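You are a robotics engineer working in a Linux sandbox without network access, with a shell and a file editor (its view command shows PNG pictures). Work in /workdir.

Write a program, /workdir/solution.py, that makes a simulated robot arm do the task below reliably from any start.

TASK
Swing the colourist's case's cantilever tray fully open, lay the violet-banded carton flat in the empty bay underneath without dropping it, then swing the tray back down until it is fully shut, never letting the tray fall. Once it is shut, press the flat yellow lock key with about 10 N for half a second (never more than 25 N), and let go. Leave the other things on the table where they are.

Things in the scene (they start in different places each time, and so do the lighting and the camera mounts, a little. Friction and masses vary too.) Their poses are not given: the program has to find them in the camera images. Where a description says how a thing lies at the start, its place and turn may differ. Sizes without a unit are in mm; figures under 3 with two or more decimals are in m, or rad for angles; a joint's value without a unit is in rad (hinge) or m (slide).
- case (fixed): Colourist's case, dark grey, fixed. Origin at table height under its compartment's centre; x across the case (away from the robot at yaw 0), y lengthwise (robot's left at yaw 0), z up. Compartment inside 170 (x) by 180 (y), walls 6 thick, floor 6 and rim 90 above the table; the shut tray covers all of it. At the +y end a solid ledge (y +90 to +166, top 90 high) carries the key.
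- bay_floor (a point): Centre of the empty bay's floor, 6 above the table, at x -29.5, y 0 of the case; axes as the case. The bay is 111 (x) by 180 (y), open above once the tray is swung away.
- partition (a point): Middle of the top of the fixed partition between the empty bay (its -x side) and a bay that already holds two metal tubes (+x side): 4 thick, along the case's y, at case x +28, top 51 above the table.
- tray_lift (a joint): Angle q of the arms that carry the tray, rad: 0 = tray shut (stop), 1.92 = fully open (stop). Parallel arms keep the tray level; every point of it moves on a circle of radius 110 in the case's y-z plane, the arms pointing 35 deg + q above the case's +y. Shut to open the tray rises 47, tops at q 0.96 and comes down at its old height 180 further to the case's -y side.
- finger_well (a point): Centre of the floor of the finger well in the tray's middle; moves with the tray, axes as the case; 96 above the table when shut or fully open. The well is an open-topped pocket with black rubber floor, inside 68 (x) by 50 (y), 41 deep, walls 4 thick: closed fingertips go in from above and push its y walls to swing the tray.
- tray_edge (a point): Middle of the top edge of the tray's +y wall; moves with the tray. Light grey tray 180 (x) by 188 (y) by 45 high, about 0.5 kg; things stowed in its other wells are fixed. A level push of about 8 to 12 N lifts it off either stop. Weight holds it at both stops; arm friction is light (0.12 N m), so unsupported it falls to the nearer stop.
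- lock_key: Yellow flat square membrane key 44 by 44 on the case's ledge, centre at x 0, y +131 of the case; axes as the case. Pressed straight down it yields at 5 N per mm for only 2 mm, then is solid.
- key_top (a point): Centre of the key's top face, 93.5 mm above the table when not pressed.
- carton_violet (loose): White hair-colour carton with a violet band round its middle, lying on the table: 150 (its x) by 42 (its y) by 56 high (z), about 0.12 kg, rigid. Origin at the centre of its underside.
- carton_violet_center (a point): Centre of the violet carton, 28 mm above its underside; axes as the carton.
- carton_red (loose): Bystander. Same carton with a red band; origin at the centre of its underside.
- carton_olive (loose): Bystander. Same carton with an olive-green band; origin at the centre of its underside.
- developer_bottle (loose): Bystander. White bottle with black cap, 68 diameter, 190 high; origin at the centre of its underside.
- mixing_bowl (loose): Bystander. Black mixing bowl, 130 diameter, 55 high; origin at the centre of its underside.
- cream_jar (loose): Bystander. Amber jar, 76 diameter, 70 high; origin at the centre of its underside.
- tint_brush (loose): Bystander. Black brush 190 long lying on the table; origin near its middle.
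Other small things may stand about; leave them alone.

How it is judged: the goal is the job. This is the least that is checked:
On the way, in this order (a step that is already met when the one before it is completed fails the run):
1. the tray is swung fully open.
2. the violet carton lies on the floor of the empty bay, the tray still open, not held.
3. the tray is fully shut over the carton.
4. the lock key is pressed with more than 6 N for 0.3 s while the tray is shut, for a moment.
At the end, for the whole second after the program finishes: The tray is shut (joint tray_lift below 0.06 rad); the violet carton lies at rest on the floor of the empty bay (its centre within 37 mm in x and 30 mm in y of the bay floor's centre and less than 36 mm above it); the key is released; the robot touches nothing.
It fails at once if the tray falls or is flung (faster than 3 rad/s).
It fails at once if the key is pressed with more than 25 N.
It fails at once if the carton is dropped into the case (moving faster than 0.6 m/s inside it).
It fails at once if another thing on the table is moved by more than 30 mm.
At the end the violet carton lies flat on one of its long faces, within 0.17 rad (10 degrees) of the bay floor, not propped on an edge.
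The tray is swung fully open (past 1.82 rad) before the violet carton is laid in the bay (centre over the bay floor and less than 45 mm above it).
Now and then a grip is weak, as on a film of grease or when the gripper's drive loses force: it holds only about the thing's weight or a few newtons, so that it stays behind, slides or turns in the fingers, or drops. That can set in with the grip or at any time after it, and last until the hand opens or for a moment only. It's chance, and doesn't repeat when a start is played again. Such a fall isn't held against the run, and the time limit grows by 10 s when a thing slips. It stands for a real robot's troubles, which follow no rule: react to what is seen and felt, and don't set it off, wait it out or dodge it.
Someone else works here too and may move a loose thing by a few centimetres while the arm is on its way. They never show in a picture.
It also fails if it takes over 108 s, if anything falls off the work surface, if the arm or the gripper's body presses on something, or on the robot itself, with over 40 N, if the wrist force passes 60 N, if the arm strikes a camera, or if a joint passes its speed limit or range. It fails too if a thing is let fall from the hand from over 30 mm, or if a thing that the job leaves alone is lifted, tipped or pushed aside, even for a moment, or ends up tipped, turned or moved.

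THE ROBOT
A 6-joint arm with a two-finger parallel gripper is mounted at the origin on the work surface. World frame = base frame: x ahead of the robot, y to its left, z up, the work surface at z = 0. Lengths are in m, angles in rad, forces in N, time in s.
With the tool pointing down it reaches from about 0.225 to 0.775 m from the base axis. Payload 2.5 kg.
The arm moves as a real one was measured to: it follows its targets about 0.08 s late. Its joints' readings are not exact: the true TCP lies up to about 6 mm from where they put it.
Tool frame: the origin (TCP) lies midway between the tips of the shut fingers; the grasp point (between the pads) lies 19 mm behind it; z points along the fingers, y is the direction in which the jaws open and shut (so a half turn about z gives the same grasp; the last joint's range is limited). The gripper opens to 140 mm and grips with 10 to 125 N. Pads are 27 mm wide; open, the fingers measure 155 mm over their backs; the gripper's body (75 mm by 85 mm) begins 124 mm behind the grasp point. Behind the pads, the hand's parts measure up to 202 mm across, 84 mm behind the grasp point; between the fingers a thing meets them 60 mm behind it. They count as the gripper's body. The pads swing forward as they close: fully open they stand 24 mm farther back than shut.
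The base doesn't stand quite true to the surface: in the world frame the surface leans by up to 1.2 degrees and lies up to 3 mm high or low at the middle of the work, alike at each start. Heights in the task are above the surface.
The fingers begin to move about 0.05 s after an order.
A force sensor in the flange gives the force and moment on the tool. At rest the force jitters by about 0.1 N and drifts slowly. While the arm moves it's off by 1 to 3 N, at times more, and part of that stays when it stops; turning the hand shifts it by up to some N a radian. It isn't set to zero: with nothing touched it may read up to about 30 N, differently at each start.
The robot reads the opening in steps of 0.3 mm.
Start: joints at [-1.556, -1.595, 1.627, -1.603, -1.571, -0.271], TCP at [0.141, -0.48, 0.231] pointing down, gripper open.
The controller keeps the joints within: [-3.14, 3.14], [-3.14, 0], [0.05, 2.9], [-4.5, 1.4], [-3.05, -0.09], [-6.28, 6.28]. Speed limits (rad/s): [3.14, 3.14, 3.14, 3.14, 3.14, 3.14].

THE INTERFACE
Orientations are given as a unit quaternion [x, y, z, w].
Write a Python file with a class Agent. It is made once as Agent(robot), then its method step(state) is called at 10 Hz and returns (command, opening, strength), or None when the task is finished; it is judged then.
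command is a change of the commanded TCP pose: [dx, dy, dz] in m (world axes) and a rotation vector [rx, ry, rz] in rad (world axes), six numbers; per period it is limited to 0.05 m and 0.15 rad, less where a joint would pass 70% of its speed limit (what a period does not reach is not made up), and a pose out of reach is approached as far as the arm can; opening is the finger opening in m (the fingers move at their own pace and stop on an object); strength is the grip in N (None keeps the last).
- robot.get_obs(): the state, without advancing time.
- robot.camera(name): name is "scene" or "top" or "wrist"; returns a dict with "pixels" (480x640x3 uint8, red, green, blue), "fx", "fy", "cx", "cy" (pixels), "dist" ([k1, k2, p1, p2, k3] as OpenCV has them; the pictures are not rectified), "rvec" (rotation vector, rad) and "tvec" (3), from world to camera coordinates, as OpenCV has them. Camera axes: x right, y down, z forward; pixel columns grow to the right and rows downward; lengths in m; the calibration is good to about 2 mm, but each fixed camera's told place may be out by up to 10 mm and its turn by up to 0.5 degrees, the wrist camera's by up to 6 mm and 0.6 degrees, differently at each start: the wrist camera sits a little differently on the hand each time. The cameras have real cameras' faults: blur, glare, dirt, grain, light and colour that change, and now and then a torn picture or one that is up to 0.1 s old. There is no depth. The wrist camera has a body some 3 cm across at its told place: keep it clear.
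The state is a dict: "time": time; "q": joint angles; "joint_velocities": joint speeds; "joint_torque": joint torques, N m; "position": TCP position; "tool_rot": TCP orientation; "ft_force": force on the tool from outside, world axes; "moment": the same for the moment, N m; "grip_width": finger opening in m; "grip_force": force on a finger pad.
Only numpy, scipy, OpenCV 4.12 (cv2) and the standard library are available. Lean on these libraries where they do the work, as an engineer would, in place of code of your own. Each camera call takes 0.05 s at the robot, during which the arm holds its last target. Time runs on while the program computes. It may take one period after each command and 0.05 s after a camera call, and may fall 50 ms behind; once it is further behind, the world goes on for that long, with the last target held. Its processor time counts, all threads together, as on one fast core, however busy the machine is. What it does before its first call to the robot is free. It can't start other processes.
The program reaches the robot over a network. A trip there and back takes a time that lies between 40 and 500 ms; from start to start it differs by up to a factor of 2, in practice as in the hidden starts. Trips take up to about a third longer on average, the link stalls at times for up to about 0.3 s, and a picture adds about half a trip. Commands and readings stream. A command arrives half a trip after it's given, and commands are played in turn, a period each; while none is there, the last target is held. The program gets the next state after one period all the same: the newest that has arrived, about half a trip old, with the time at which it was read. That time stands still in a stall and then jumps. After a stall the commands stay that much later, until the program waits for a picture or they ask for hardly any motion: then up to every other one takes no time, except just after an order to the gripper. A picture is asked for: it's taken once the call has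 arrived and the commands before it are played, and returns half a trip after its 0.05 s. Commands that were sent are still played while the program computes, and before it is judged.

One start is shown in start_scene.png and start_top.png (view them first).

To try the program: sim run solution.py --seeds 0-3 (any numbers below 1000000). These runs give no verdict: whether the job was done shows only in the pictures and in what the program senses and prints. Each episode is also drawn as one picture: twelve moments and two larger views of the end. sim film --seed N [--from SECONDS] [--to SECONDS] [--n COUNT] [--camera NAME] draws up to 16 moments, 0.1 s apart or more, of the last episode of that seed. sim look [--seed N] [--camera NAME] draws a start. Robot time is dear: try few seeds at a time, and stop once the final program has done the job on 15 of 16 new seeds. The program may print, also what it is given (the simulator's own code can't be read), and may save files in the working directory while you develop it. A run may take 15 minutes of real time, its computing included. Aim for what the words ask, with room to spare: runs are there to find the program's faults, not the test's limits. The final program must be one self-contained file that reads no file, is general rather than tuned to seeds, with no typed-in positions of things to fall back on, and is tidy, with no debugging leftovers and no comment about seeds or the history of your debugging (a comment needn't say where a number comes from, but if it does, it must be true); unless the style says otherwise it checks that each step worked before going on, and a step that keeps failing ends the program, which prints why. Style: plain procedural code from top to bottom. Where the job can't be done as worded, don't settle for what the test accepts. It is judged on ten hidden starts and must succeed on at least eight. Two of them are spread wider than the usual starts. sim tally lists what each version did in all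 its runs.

```bash
cd /workdir; ls -la; sim --help; nproc; python3 -c "import cv2,scipy,numpy;print(cv2.__version__,scipy.__version__,numpy.__version__)"; pip list 2>/dev/null
```

View /workdir/start_scene.png

View /workdir/start_top.png

```text
total 808
drwxr-xr-x  3 agent agent   4096 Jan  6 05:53 .
drwxr-xr-x 23 root  root    4096 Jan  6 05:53 ..
drwxr-xr-x  2 agent agent   4096 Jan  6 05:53 pics
-rw-r--r--  1 agent agent 495634 Jan  1  1970 start_scene.png
-rw-r--r--  1 agent agent 315203 Jan  1  1970 start_top.png
usage: sim [-h] {run,look,film,tally} ...

positional arguments:
  {run,look,film,tally}

options:
  -h, --help            show this help message and exit
4
4.12.0 1.16.1 2.3.5
```

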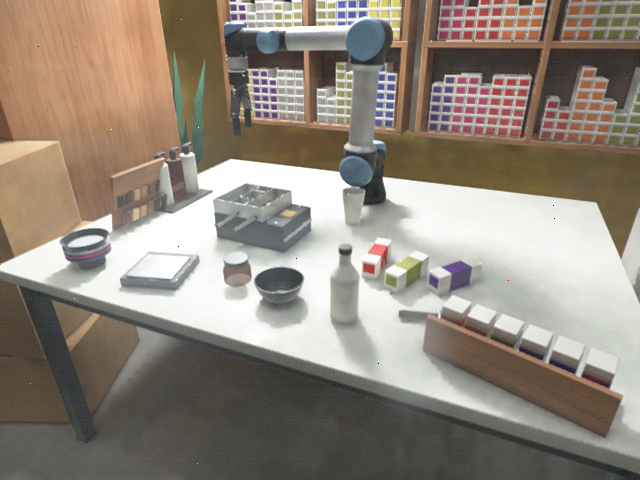

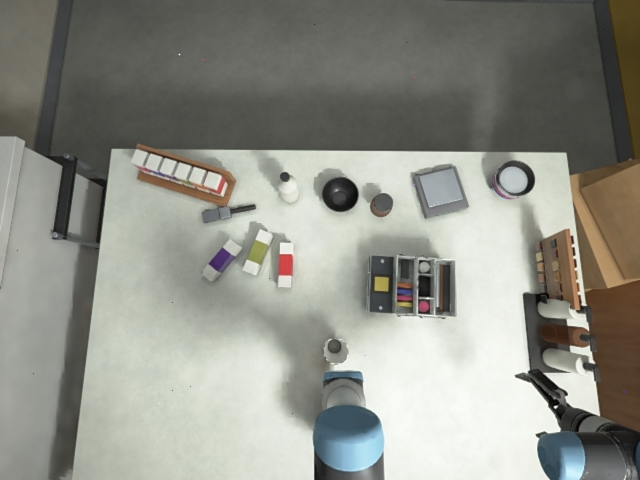

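```bash
cd /workdir; for c in run look film tally; do sim $c --help; done; for s in 1 2 3 4 5 6; do sim look --seed $s --camera top; done; ls pics
```

```text
usage: sim run [-h] [--seeds SEEDS] [--film] program

positional arguments:
  program

options:
  -h, --help     show this help message and exit
  --seeds SEEDS
  --film
usage: sim look [-h] [--seed SEED] [--camera CAMERA]

options:
  -h, --help       show this help message and exit
  --seed SEED
  --camera CAMERA
usage: sim film [-h] [--seed SEED] [--from START] [--to STOP] [--n N]
                [--camera CAMERA]

options:
  -h, --help       show this help message and exit
  --seed SEED
  --from START
  --to STOP
  --n N
  --camera CAMERA
usage: sim tally [-h] [program]

positional arguments:
  program

options:
  -h, --help  show this help message and exit
picture: /workdir/pics/look_1.png
picture: /workdir/pics/look_2.png
picture: /workdir/pics/look_3.png
picture: /workdir/pics/look_4.png
picture: /workdir/pics/look_5.png
picture: /workdir/pics/look_6.png
look_1.png
look_2.png
look_3.png
look_4.png
look_5.png
look_6.png
```

```bash
cd /workdir; for s in 7 8 9 10 11 12; do sim look --seed $s --camera top; done; python3 -c "
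import cv2,numpy as np
im=[cv2.imread(f'pics/look_{i}.png') for i in range(1,13)]
print(im[0].shape)
im=[i[100:440,60:620] for i in im]
cv2.imwrite('m.png',np.vstack([np.hstack(im[i:i+3]) for i in (0,3,6,9)]))"
```

View /workdir/m.png

```text
picture: /workdir/pics/look_7.png
picture: /workdir/pics/look_8.png
picture: /workdir/pics/look_9.png
picture: /workdir/pics/look_10.png
picture: /workdir/pics/look_11.png
picture: /workdir/pics/look_12.png
(480, 640, 3)
```

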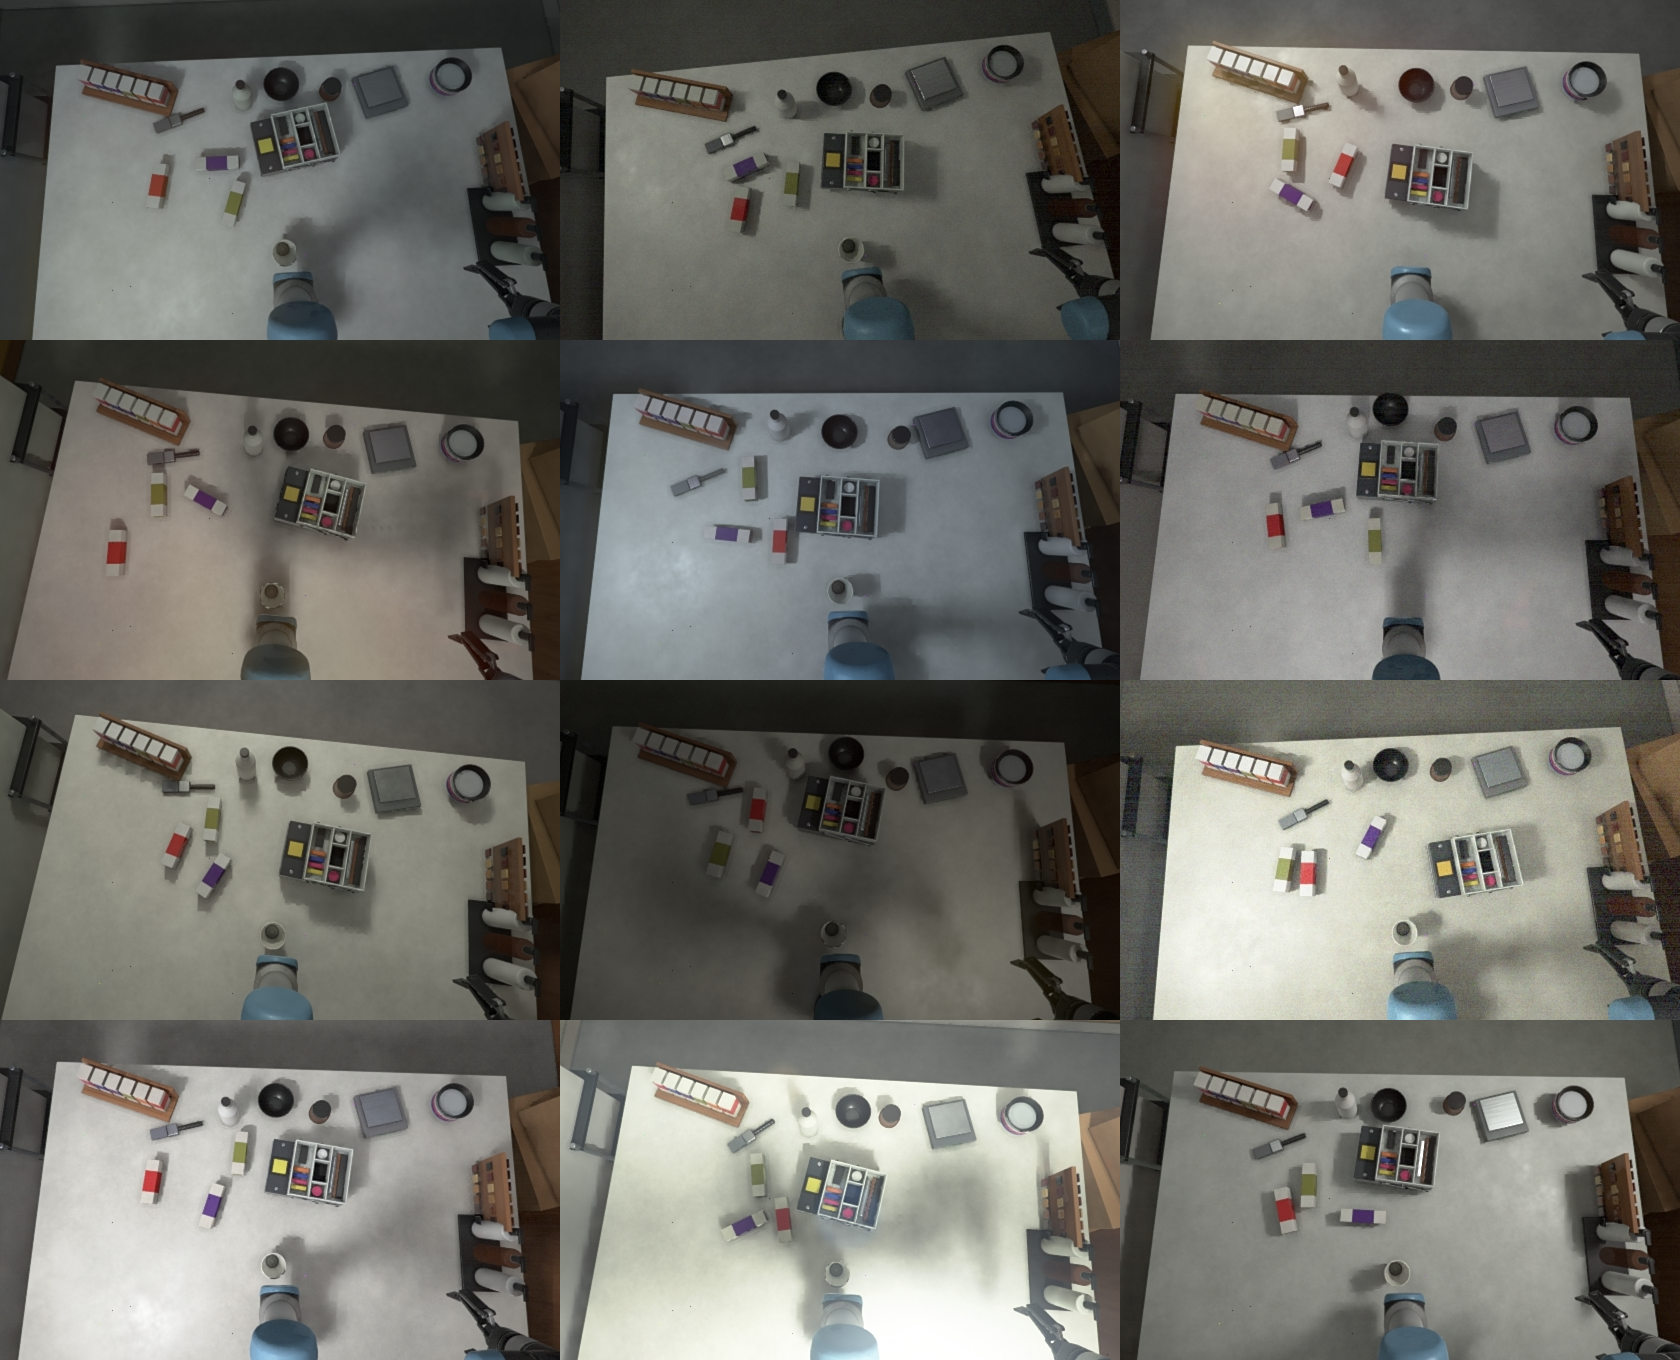

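```bash
cd /workdir; mkdir -p data; cat > probe.py <<'E'
import numpy as np, cv2, pickle, time
from scipy.spatial.transform import Rotation as R
class Agent:
    def __init__(s, robot):
        s.r=robot; s.g=s.run(); s.log=[]
    def step(s,st):
        s.st=st
        return next(s.g,None)
    def snap(s,n):
        c=s.r.camera(n); o=s.r.get_obs(); s.log.append((n,c,s.st,o))
        print(n,s.st['time'],o['time'],{k:np.round(v,4) for k,v in c.items() if k!='pixels'})
    def move(s,p,n,rv=np.zeros(3),op=0.14):
        d=np.array(p)-s.p; s.p=np.array(p,float)
        u=np.linspace(0,1,n+1); u=u*u*(3-2*u)
        for k in np.diff(u):
            yield np.r_[d*k,rv*k],op,None
            print(round(s.st['time'],3),np.round(s.st['position'],4),np.round(s.st['ft_force'],1),s.st['grip_width'])
        for k in range(4): yield np.zeros(6),op,None
    def run(s):
        print(s.st); s.p=np.array(s.st['position'])
        print(R.from_quat(s.st['tool_rot']).as_matrix())
        for n in('top','scene','wrist'): s.snap(n)
        yield from s.move([0.2,-0.42,0.36],10)
        yield from s.move([0.45,-0.1,0.36],18,op=0.0)
        for n in('top','scene','wrist'): s.snap(n)
        yield from s.move([0.45,0.25,0.3],18)
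        s.snap('wrist')
        pickle.dump(s.log,open('data/probe.pkl','wb'))
E
sim run probe.py --seeds 1; python3 -c "
import pickle,cv2,numpy as np
L=pickle.load(open('data/probe.pkl','rb'))
im=[l[1]['pixels'][...,::-1] for l in L]
cv2.imwrite('m.png',np.vstack([np.hstack([im[2],im[4]]),np.hstack(im[5:7])]))"
```

View /workdir/m.png

```text
seed 1: ran (8.63 s)
  peaks (forces smoothed over 0.04 s; joint_speed as a share of its limit): {'wrist_N': 1.1, 'joint_speed': 0.26}
  printed:
    {'time': 0.0, 'q': array([-1.556292, -1.594488,  1.6272  , -1.603512, -1.5708  , -0.271284]), 'joint_velocities': array([-8.71043911e-05, -1.19587217e-04, -8.50489670e-04,  3.03459437e-04,
            5.18177708e-04,  6.00786986e-04]), 'joint_torque': array([-4.37143178e-01, -2.18515604e+01, -2.36914384e+01, -2.68906923e+00,
            1.73611781e-02,  4.30790125e-02]), 'position': array([ 0.14097147, -0.47972936,  0.23119428]), 'tool_rot': array([ 8.00597867e-01, -5.99202015e-01, -3.32557711e-07,  2.57597035e-06]), 'ft_force': array([  2.4163579 , -16.35103752,  -7.2942777 ]), 'moment': array([ 0.03934899, -0.0123243 ,  0.04819232]), 'grip_force': 0.0, 'grip_width': 0.140112}
    [[ 2.81913891e-01 -9.59439711e-01 -3.61954323e-06]
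     [-9.59439711e-01 -2.81913891e-01 -3.72609423e-06]
     [ 2.55456326e-06  4.52317124e-06 -1.00000000e+00]]
    top 0.0 0.1667 {'fx': np.float64(351.7333), 'fy': np.float64(351.7333), 'cx': np.float64(324.14), 'cy': np.float64(235.1933), 'dist': array([0., 0., 0., 0., 0.]), 'rvec': array([ 2.0504, -2.1423,  0.2022]), 'tvec': array([0.109 , 0.6211, 1.1328])}
    scene 0.0 0.3833 {'fx': np.float64(425.57), 'fy': np.float64(425.57), 'cx': np.float64(319.635), 'cy': np.float64(239.67), 'dist': array([0., 0., 0., 0., 0.]), 'rvec': array([ 1.2721,  1.8886, -1.1178]), 'tvec': array([ 0.1424, -0.2021,  1.7156])}
    wrist 0.0 0.6 {'fx': np.float64(233.4445), 'fy': np.float64(233.0016), 'cx': np.float64(316.5583), 'cy': np.float64(242.2756), 'dist': array([0., 0., 0., 0., 0.]), 'rvec': array([-0.439 ,  3.0563,  0.3526]), 'tvec': array([-0.0021,  0.4571,  0.5746])}
    0.7 [ 0.141  -0.4797  0.2312] [  2.4 -16.1  -7.3] 0.140112
    0.8 [ 0.1414 -0.4792  0.232 ] [  2.1 -16.5  -7.9] 0.140112
    0.892 [ 0.1433 -0.4772  0.2361] [  2.2 -16.5  -8.5] 0.140112
    1.0 [ 0.1483 -0.4721  0.2472] [  2. -17.  -7.] 0.140112
    1.1 [ 0.1551 -0.4654  0.262 ] [  1.4 -16.5  -8.5] 0.140112
    1.192 [ 0.1626 -0.458   0.2782] [  1.8 -16.2  -8.4] 0.140112
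    1.3 [ 0.172  -0.4486  0.2987] [  1.9 -16.   -5.6] 0.140112
    1.392 [ 0.1798 -0.4407  0.316 ] [  3.6 -15.6  -7.3] 0.140112
    1.5 [ 0.1883 -0.4321  0.3344] [  2.6 -16.1  -7.7] 0.140112
    1.592 [ 0.194  -0.4263  0.347 ] [  2.2 -14.4  -8. ] 0.140112
    2.092 [ 0.2  -0.42  0.36] [  2.  -16.1  -7.6] 0.140112
    2.2 [ 0.2006 -0.4193  0.3599] [  2.4 -16.5  -8.8] 0.13205
    2.3 [ 0.2036 -0.4154  0.3598] [  2.5 -16.2  -7.7] 0.10730799999999999
    2.4 [ 0.2105 -0.4066  0.3599] [  2.5 -17.3  -6.6] 0.082288
    2.5 [ 0.221  -0.3933  0.3599] [  2.5 -16.   -7.7] 0.057268
    2.6 [ 0.2345 -0.3762  0.3599] [  1.5 -15.7  -7.1] 0.032248
    2.692 [ 0.249  -0.3577  0.36  ] [  2.4 -17.   -6.2] 0.009451999999999999
    2.8 [ 0.2684 -0.333   0.36  ] [  2.1 -16.9  -5.8] 0.0
    2.892 [ 0.2861 -0.3105  0.36  ] [  1.4 -15.5  -7. ] 0.0
    2.992 [ 0.3063 -0.2846  0.3601] [  1.3 -16.7  -7.7] 0.0
    3.092 [ 0.327  -0.2582  0.3601] [  2.  -16.   -9.8] 0.0
    3.2 [ 0.3494 -0.2296  0.36  ] [  4.3 -16.2  -8.7] 0.0
    3.3 [ 0.3693 -0.2039  0.3601] [  2.1 -15.6  -8.1] 0.0
    3.4 [ 0.3882 -0.1797  0.3601] [  2.9 -17.   -7. ] 0.0
    3.5 [ 0.4054 -0.1575  0.3601] [  2.2 -15.5  -8.3] 0.0
    3.6 [ 0.4205 -0.1381  0.3601] [  2.9 -16.5  -9. ] 0.0
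    3.692 [ 0.432  -0.1232  0.36  ] [  2.  -16.4  -8.7] 0.0
    3.8 [ 0.4422 -0.1101  0.36  ] [  3.6 -15.4  -7.5] 0.0
    top 4.2 4.4083 {'fx': np.float64(351.7333), 'fy': np.float64(351.7333), 'cx': np.float64(324.14), 'cy': np.float64(235.1933), 'dist': array([0., 0., 0., 0., 0.]), 'rvec': array([ 2.0504, -2.1423,  0.2022]), 'tvec': array([0.109 , 0.6211, 1.1328])}
    scene 4.2 4.6333 {'fx': np.float64(425.57), 'fy': np.float64(425.57), 'cx': np.float64(319.635), 'cy': np.float64(239.67), 'dist': array([0., 0., 0., 0., 0.]), 'rvec': array([ 1.2721,  1.8886, -1.1178]), 'tvec': array([ 0.1424, -0.2021,  1.7156])}
    wrist 4.2 4.85 {'fx': np.float64(233.4445), 'fy': np.float64(233.0016), 'cx': np.float64(316.5583), 'cy': np.float64(242.2756), 'dist': array([0., 0., 0., 0., 0.]), 'rvec': array([-0.439 ,  3.0563,  0.3526]), 'tvec': array([0.4012, 0.1576, 0.6374])}
    4.958 [ 0.45 -0.1   0.36] [  1.7 -15.9  -7.8] 0.0
    5.058 [ 0.45   -0.0992  0.3598] [  1.7 -16.1  -7.4] 0.007783999999999999
    5.158 [ 0.45   -0.095   0.3591] [  2.3 -17.4  -6.5] 0.032804
    5.258 [ 0.4501 -0.0853  0.3574] [  2.6 -15.9  -8.7] 0.05782399999999999
    5.358 [ 0.4501 -0.0708  0.3549] [  2.7 -18.   -7.1] 0.082844
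    5.458 [ 0.4502 -0.052   0.3517] [  2.9 -16.5  -7. ] 0.10786399999999999
    5.558 [ 0.4502 -0.0297  0.3479] [  4.3 -16.8  -5.9] 0.132884
    5.65 [ 0.4503 -0.0069  0.3441] [  3.8 -16.1  -9. ] 0.140112
    5.758 [0.4503 0.0224 0.3391] [  2.2 -15.8  -7.7] 0.140112
    5.858 [0.4503 0.0507 0.3342] [  3.  -16.8  -6.9] 0.140112
    5.95 [0.4503 0.0773 0.3297] [  1.  -15.8  -8.2] 0.140112
    6.058 [0.4503 0.1085 0.3243] [  3.6 -16.7  -6. ] 0.140112
    6.15 [0.4503 0.1343 0.3199] [  3.1 -15.4  -7.2] 0.140112
    6.258 [0.4502 0.163  0.3149] [  2.8 -14.8  -6.2] 0.140112
    6.358 [0.4502 0.1873 0.3108] [  2.5 -15.   -7.7] 0.140112
    6.458 [0.4501 0.2085 0.3071] [  3.  -16.2  -8.5] 0.140112
    6.558 [0.45   0.226  0.3041] [  2.7 -14.5  -7.3] 0.140112
    6.658 [0.45   0.239  0.3018] [  2.  -16.1  -7.5] 0.140112
    wrist 7.0583 7.2833 {'fx': np.float64(233.4445), 'fy': np.float64(233.0016), 'cx': np.float64(316.5583), 'cy': np.float64(242.2756), 'dist': array([0., 0., 0., 0., 0.]), 'rvec': array([-0.439 ,  3.0563,  0.3526]), 'tvec': array([ 0.4998, -0.1558,  0.5025])}
seed 1 drawn, picture: /workdir/pics/film_1_1.png
1 run
```

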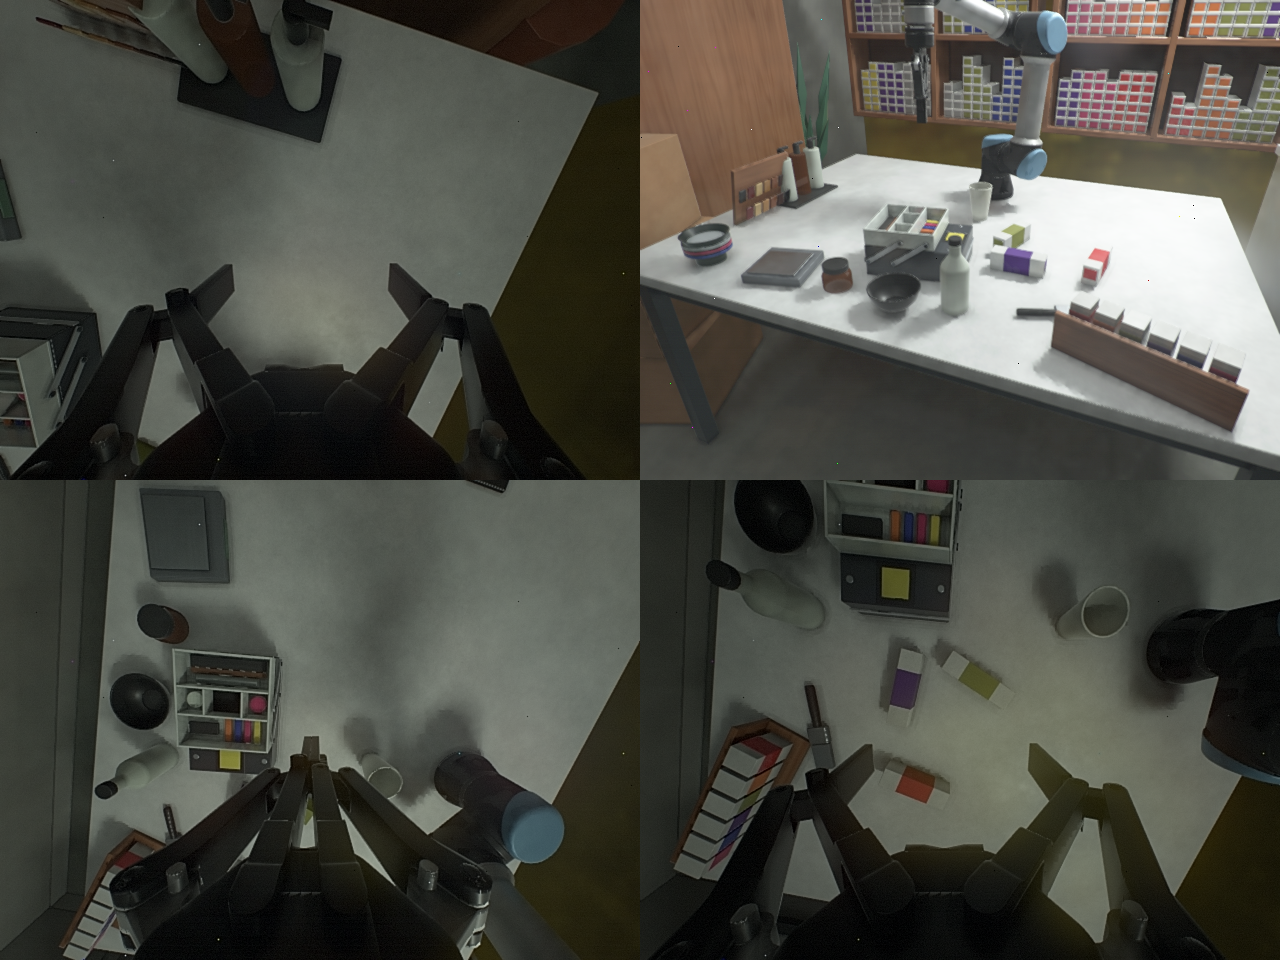

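```bash
cd /workdir; python3 -c "
import pickle,cv2,numpy as np
from scipy.spatial.transform import Rotation as R
np.set_printoptions(precision=4,suppress=True)
L=pickle.load(open('data/probe.pkl','rb'))
for n,c,s,o in L:
  Rc=R.from_rotvec(c['rvec']).as_matrix(); C=-Rc.T@c['tvec']; print(n,C)
  if n=='wrist':
    Rt=R.from_quat(o['tool_rot']).as_matrix(); print(Rt.T@(C-o['position'])); print(Rt.T@Rc.T)
    p=Rc@o['position']+c['tvec']; print(p[:2]/p[2]*c['fx']+[c['cx'],c['cy']])
a=L[5][1]['pixels'][150:330,150:390,::-1]
cv2.imwrite('m.png',cv2.resize(cv2.convertScaleAbs(a,alpha=1.8),None,fx=5,fy=5,interpolation=cv2.INTER_CUBIC))
"
```

View /workdir/m.png

View /workdir/pics/film_1_1.png

```text
top [0.3674 0.059  1.2419]
scene [1.5561 0.4419 0.6226]
wrist [ 0.1607 -0.5531  0.4554]
[ 0.076   0.0017 -0.2242]
[[-0.0003 -0.9737 -0.2278]
 [ 1.     -0.0006  0.0011]
 [-0.0012 -0.2278  0.9737]]
[314.6148 264.9735]
top [0.3674 0.059  1.2419]
scene [1.5561 0.4419 0.6226]
wrist [ 0.4698 -0.1734  0.5842]
[ 0.076   0.0017 -0.2242]
[[-0.0004 -0.9737 -0.2279]
 [ 1.     -0.0006  0.0011]
 [-0.0013 -0.2279  0.9737]]
[314.6038 264.9954]
wrist [0.4698 0.1766 0.5242]
[ 0.076   0.0017 -0.2242]
[[-0.0004 -0.9737 -0.2279]
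 [ 1.     -0.0006  0.0011]
 [-0.0012 -0.2279  0.9737]]
[314.6217 264.9912]
```

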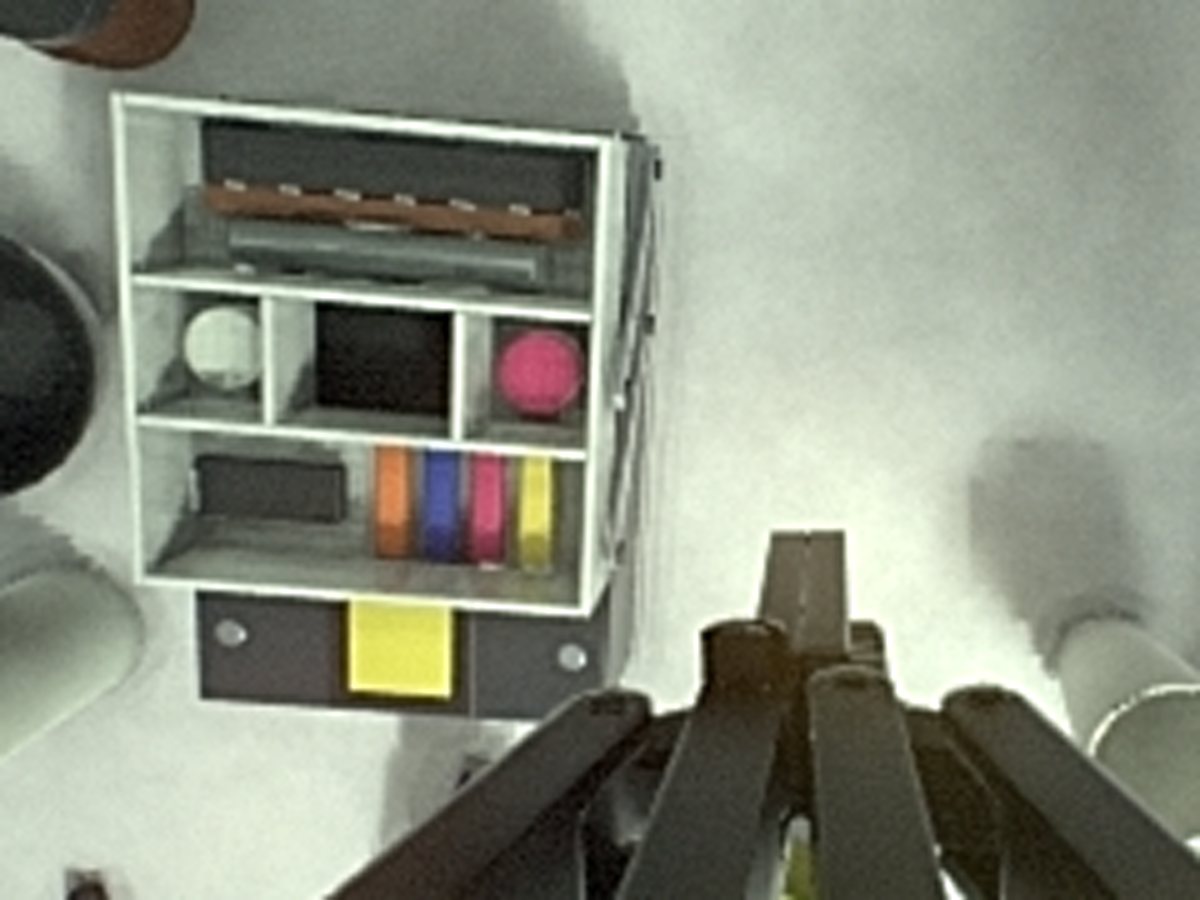

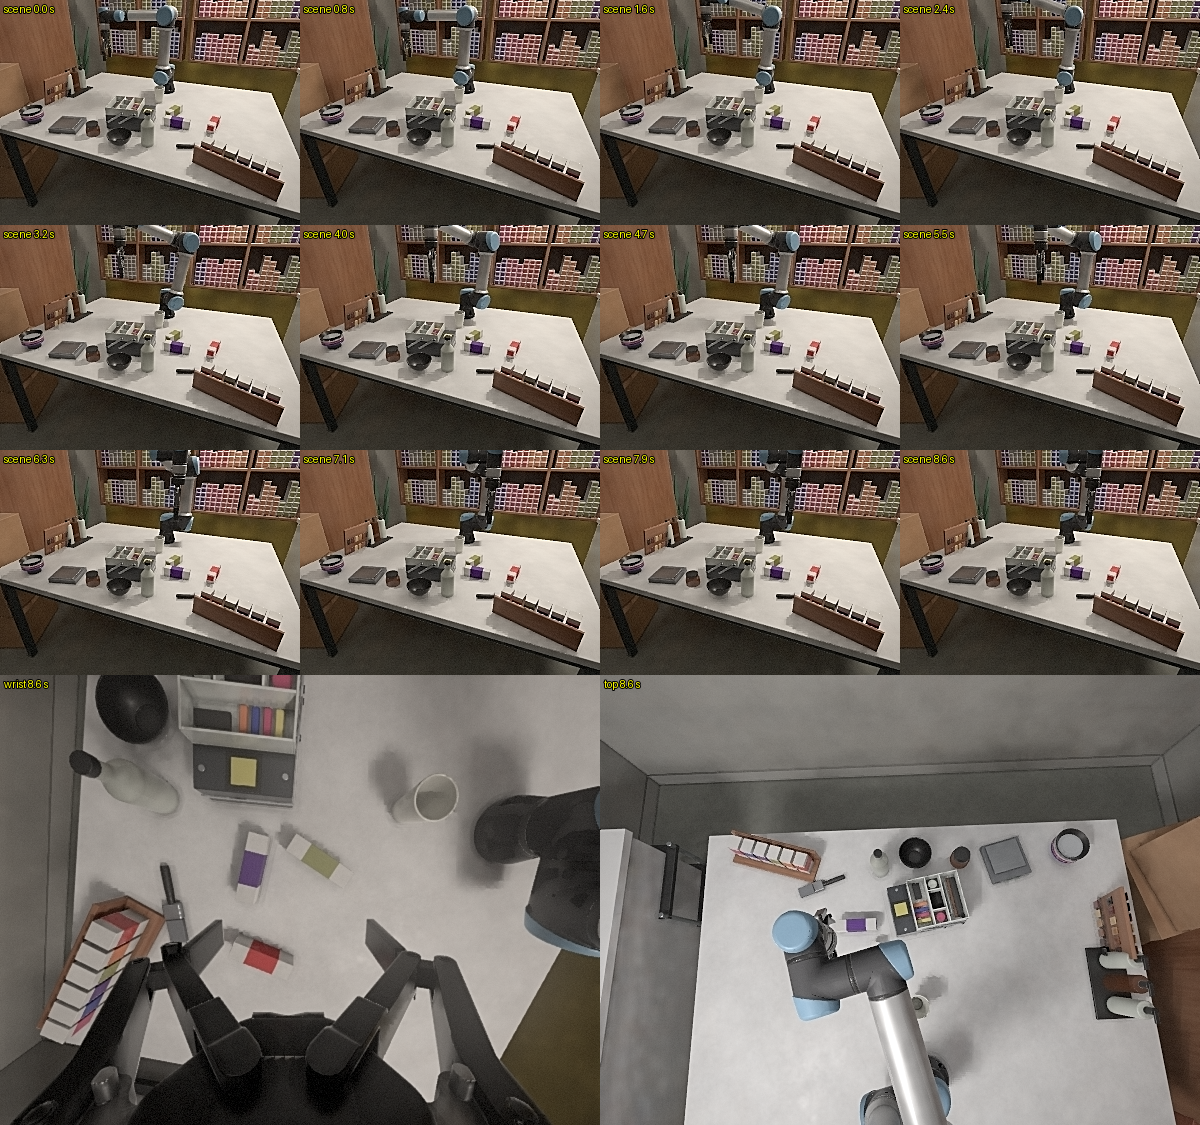

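```bash
cd /workdir; cat > t.py <<'E'
import pickle,cv2,numpy as np
L=pickle.load(open('data/probe.pkl','rb'))
def proj(c,P):
    K=np.array([[c['fx'],0,c['cx']],[0,c['fy'],c['cy']],[0,0,1]])
    return cv2.projectPoints(P.reshape(-1,3),c['rvec'],c['tvec'],K,c['dist'])[0].reshape(P.shape[:-1]+(2,))
def rect(c,x,y,z,yaw,h,s):
    g=np.arange(-h,h,s); X,Y=np.meshgrid(g,-g)
    P=np.stack([x+X*np.cos(yaw)-Y*np.sin(yaw),y+X*np.sin(yaw)+Y*np.cos(yaw),z+0*X],-1)
    return cv2.remap(c['pixels'][...,::-1],proj(c,P).astype('f'),None,cv2.INTER_CUBIC)
a=rect(L[5][1],.635,-.07,.137,.2,.16,.0005)
b=rect(L[6][1],.56,.2,.056,.2,.16,.0005)
w=L[2][1]['pixels'][...,::-1]
f=np.hstack([cv2.resize(w[245:325,x:x+80],None,fx=8,fy=8,interpolation=cv2.INTER_CUBIC) for x in (170,370)])
cv2.imwrite('m.png',cv2.convertScaleAbs(np.vstack([np.hstack([a,b]),f]),alpha=1.7))
E
python3 t.py
```

View /workdir/m.png

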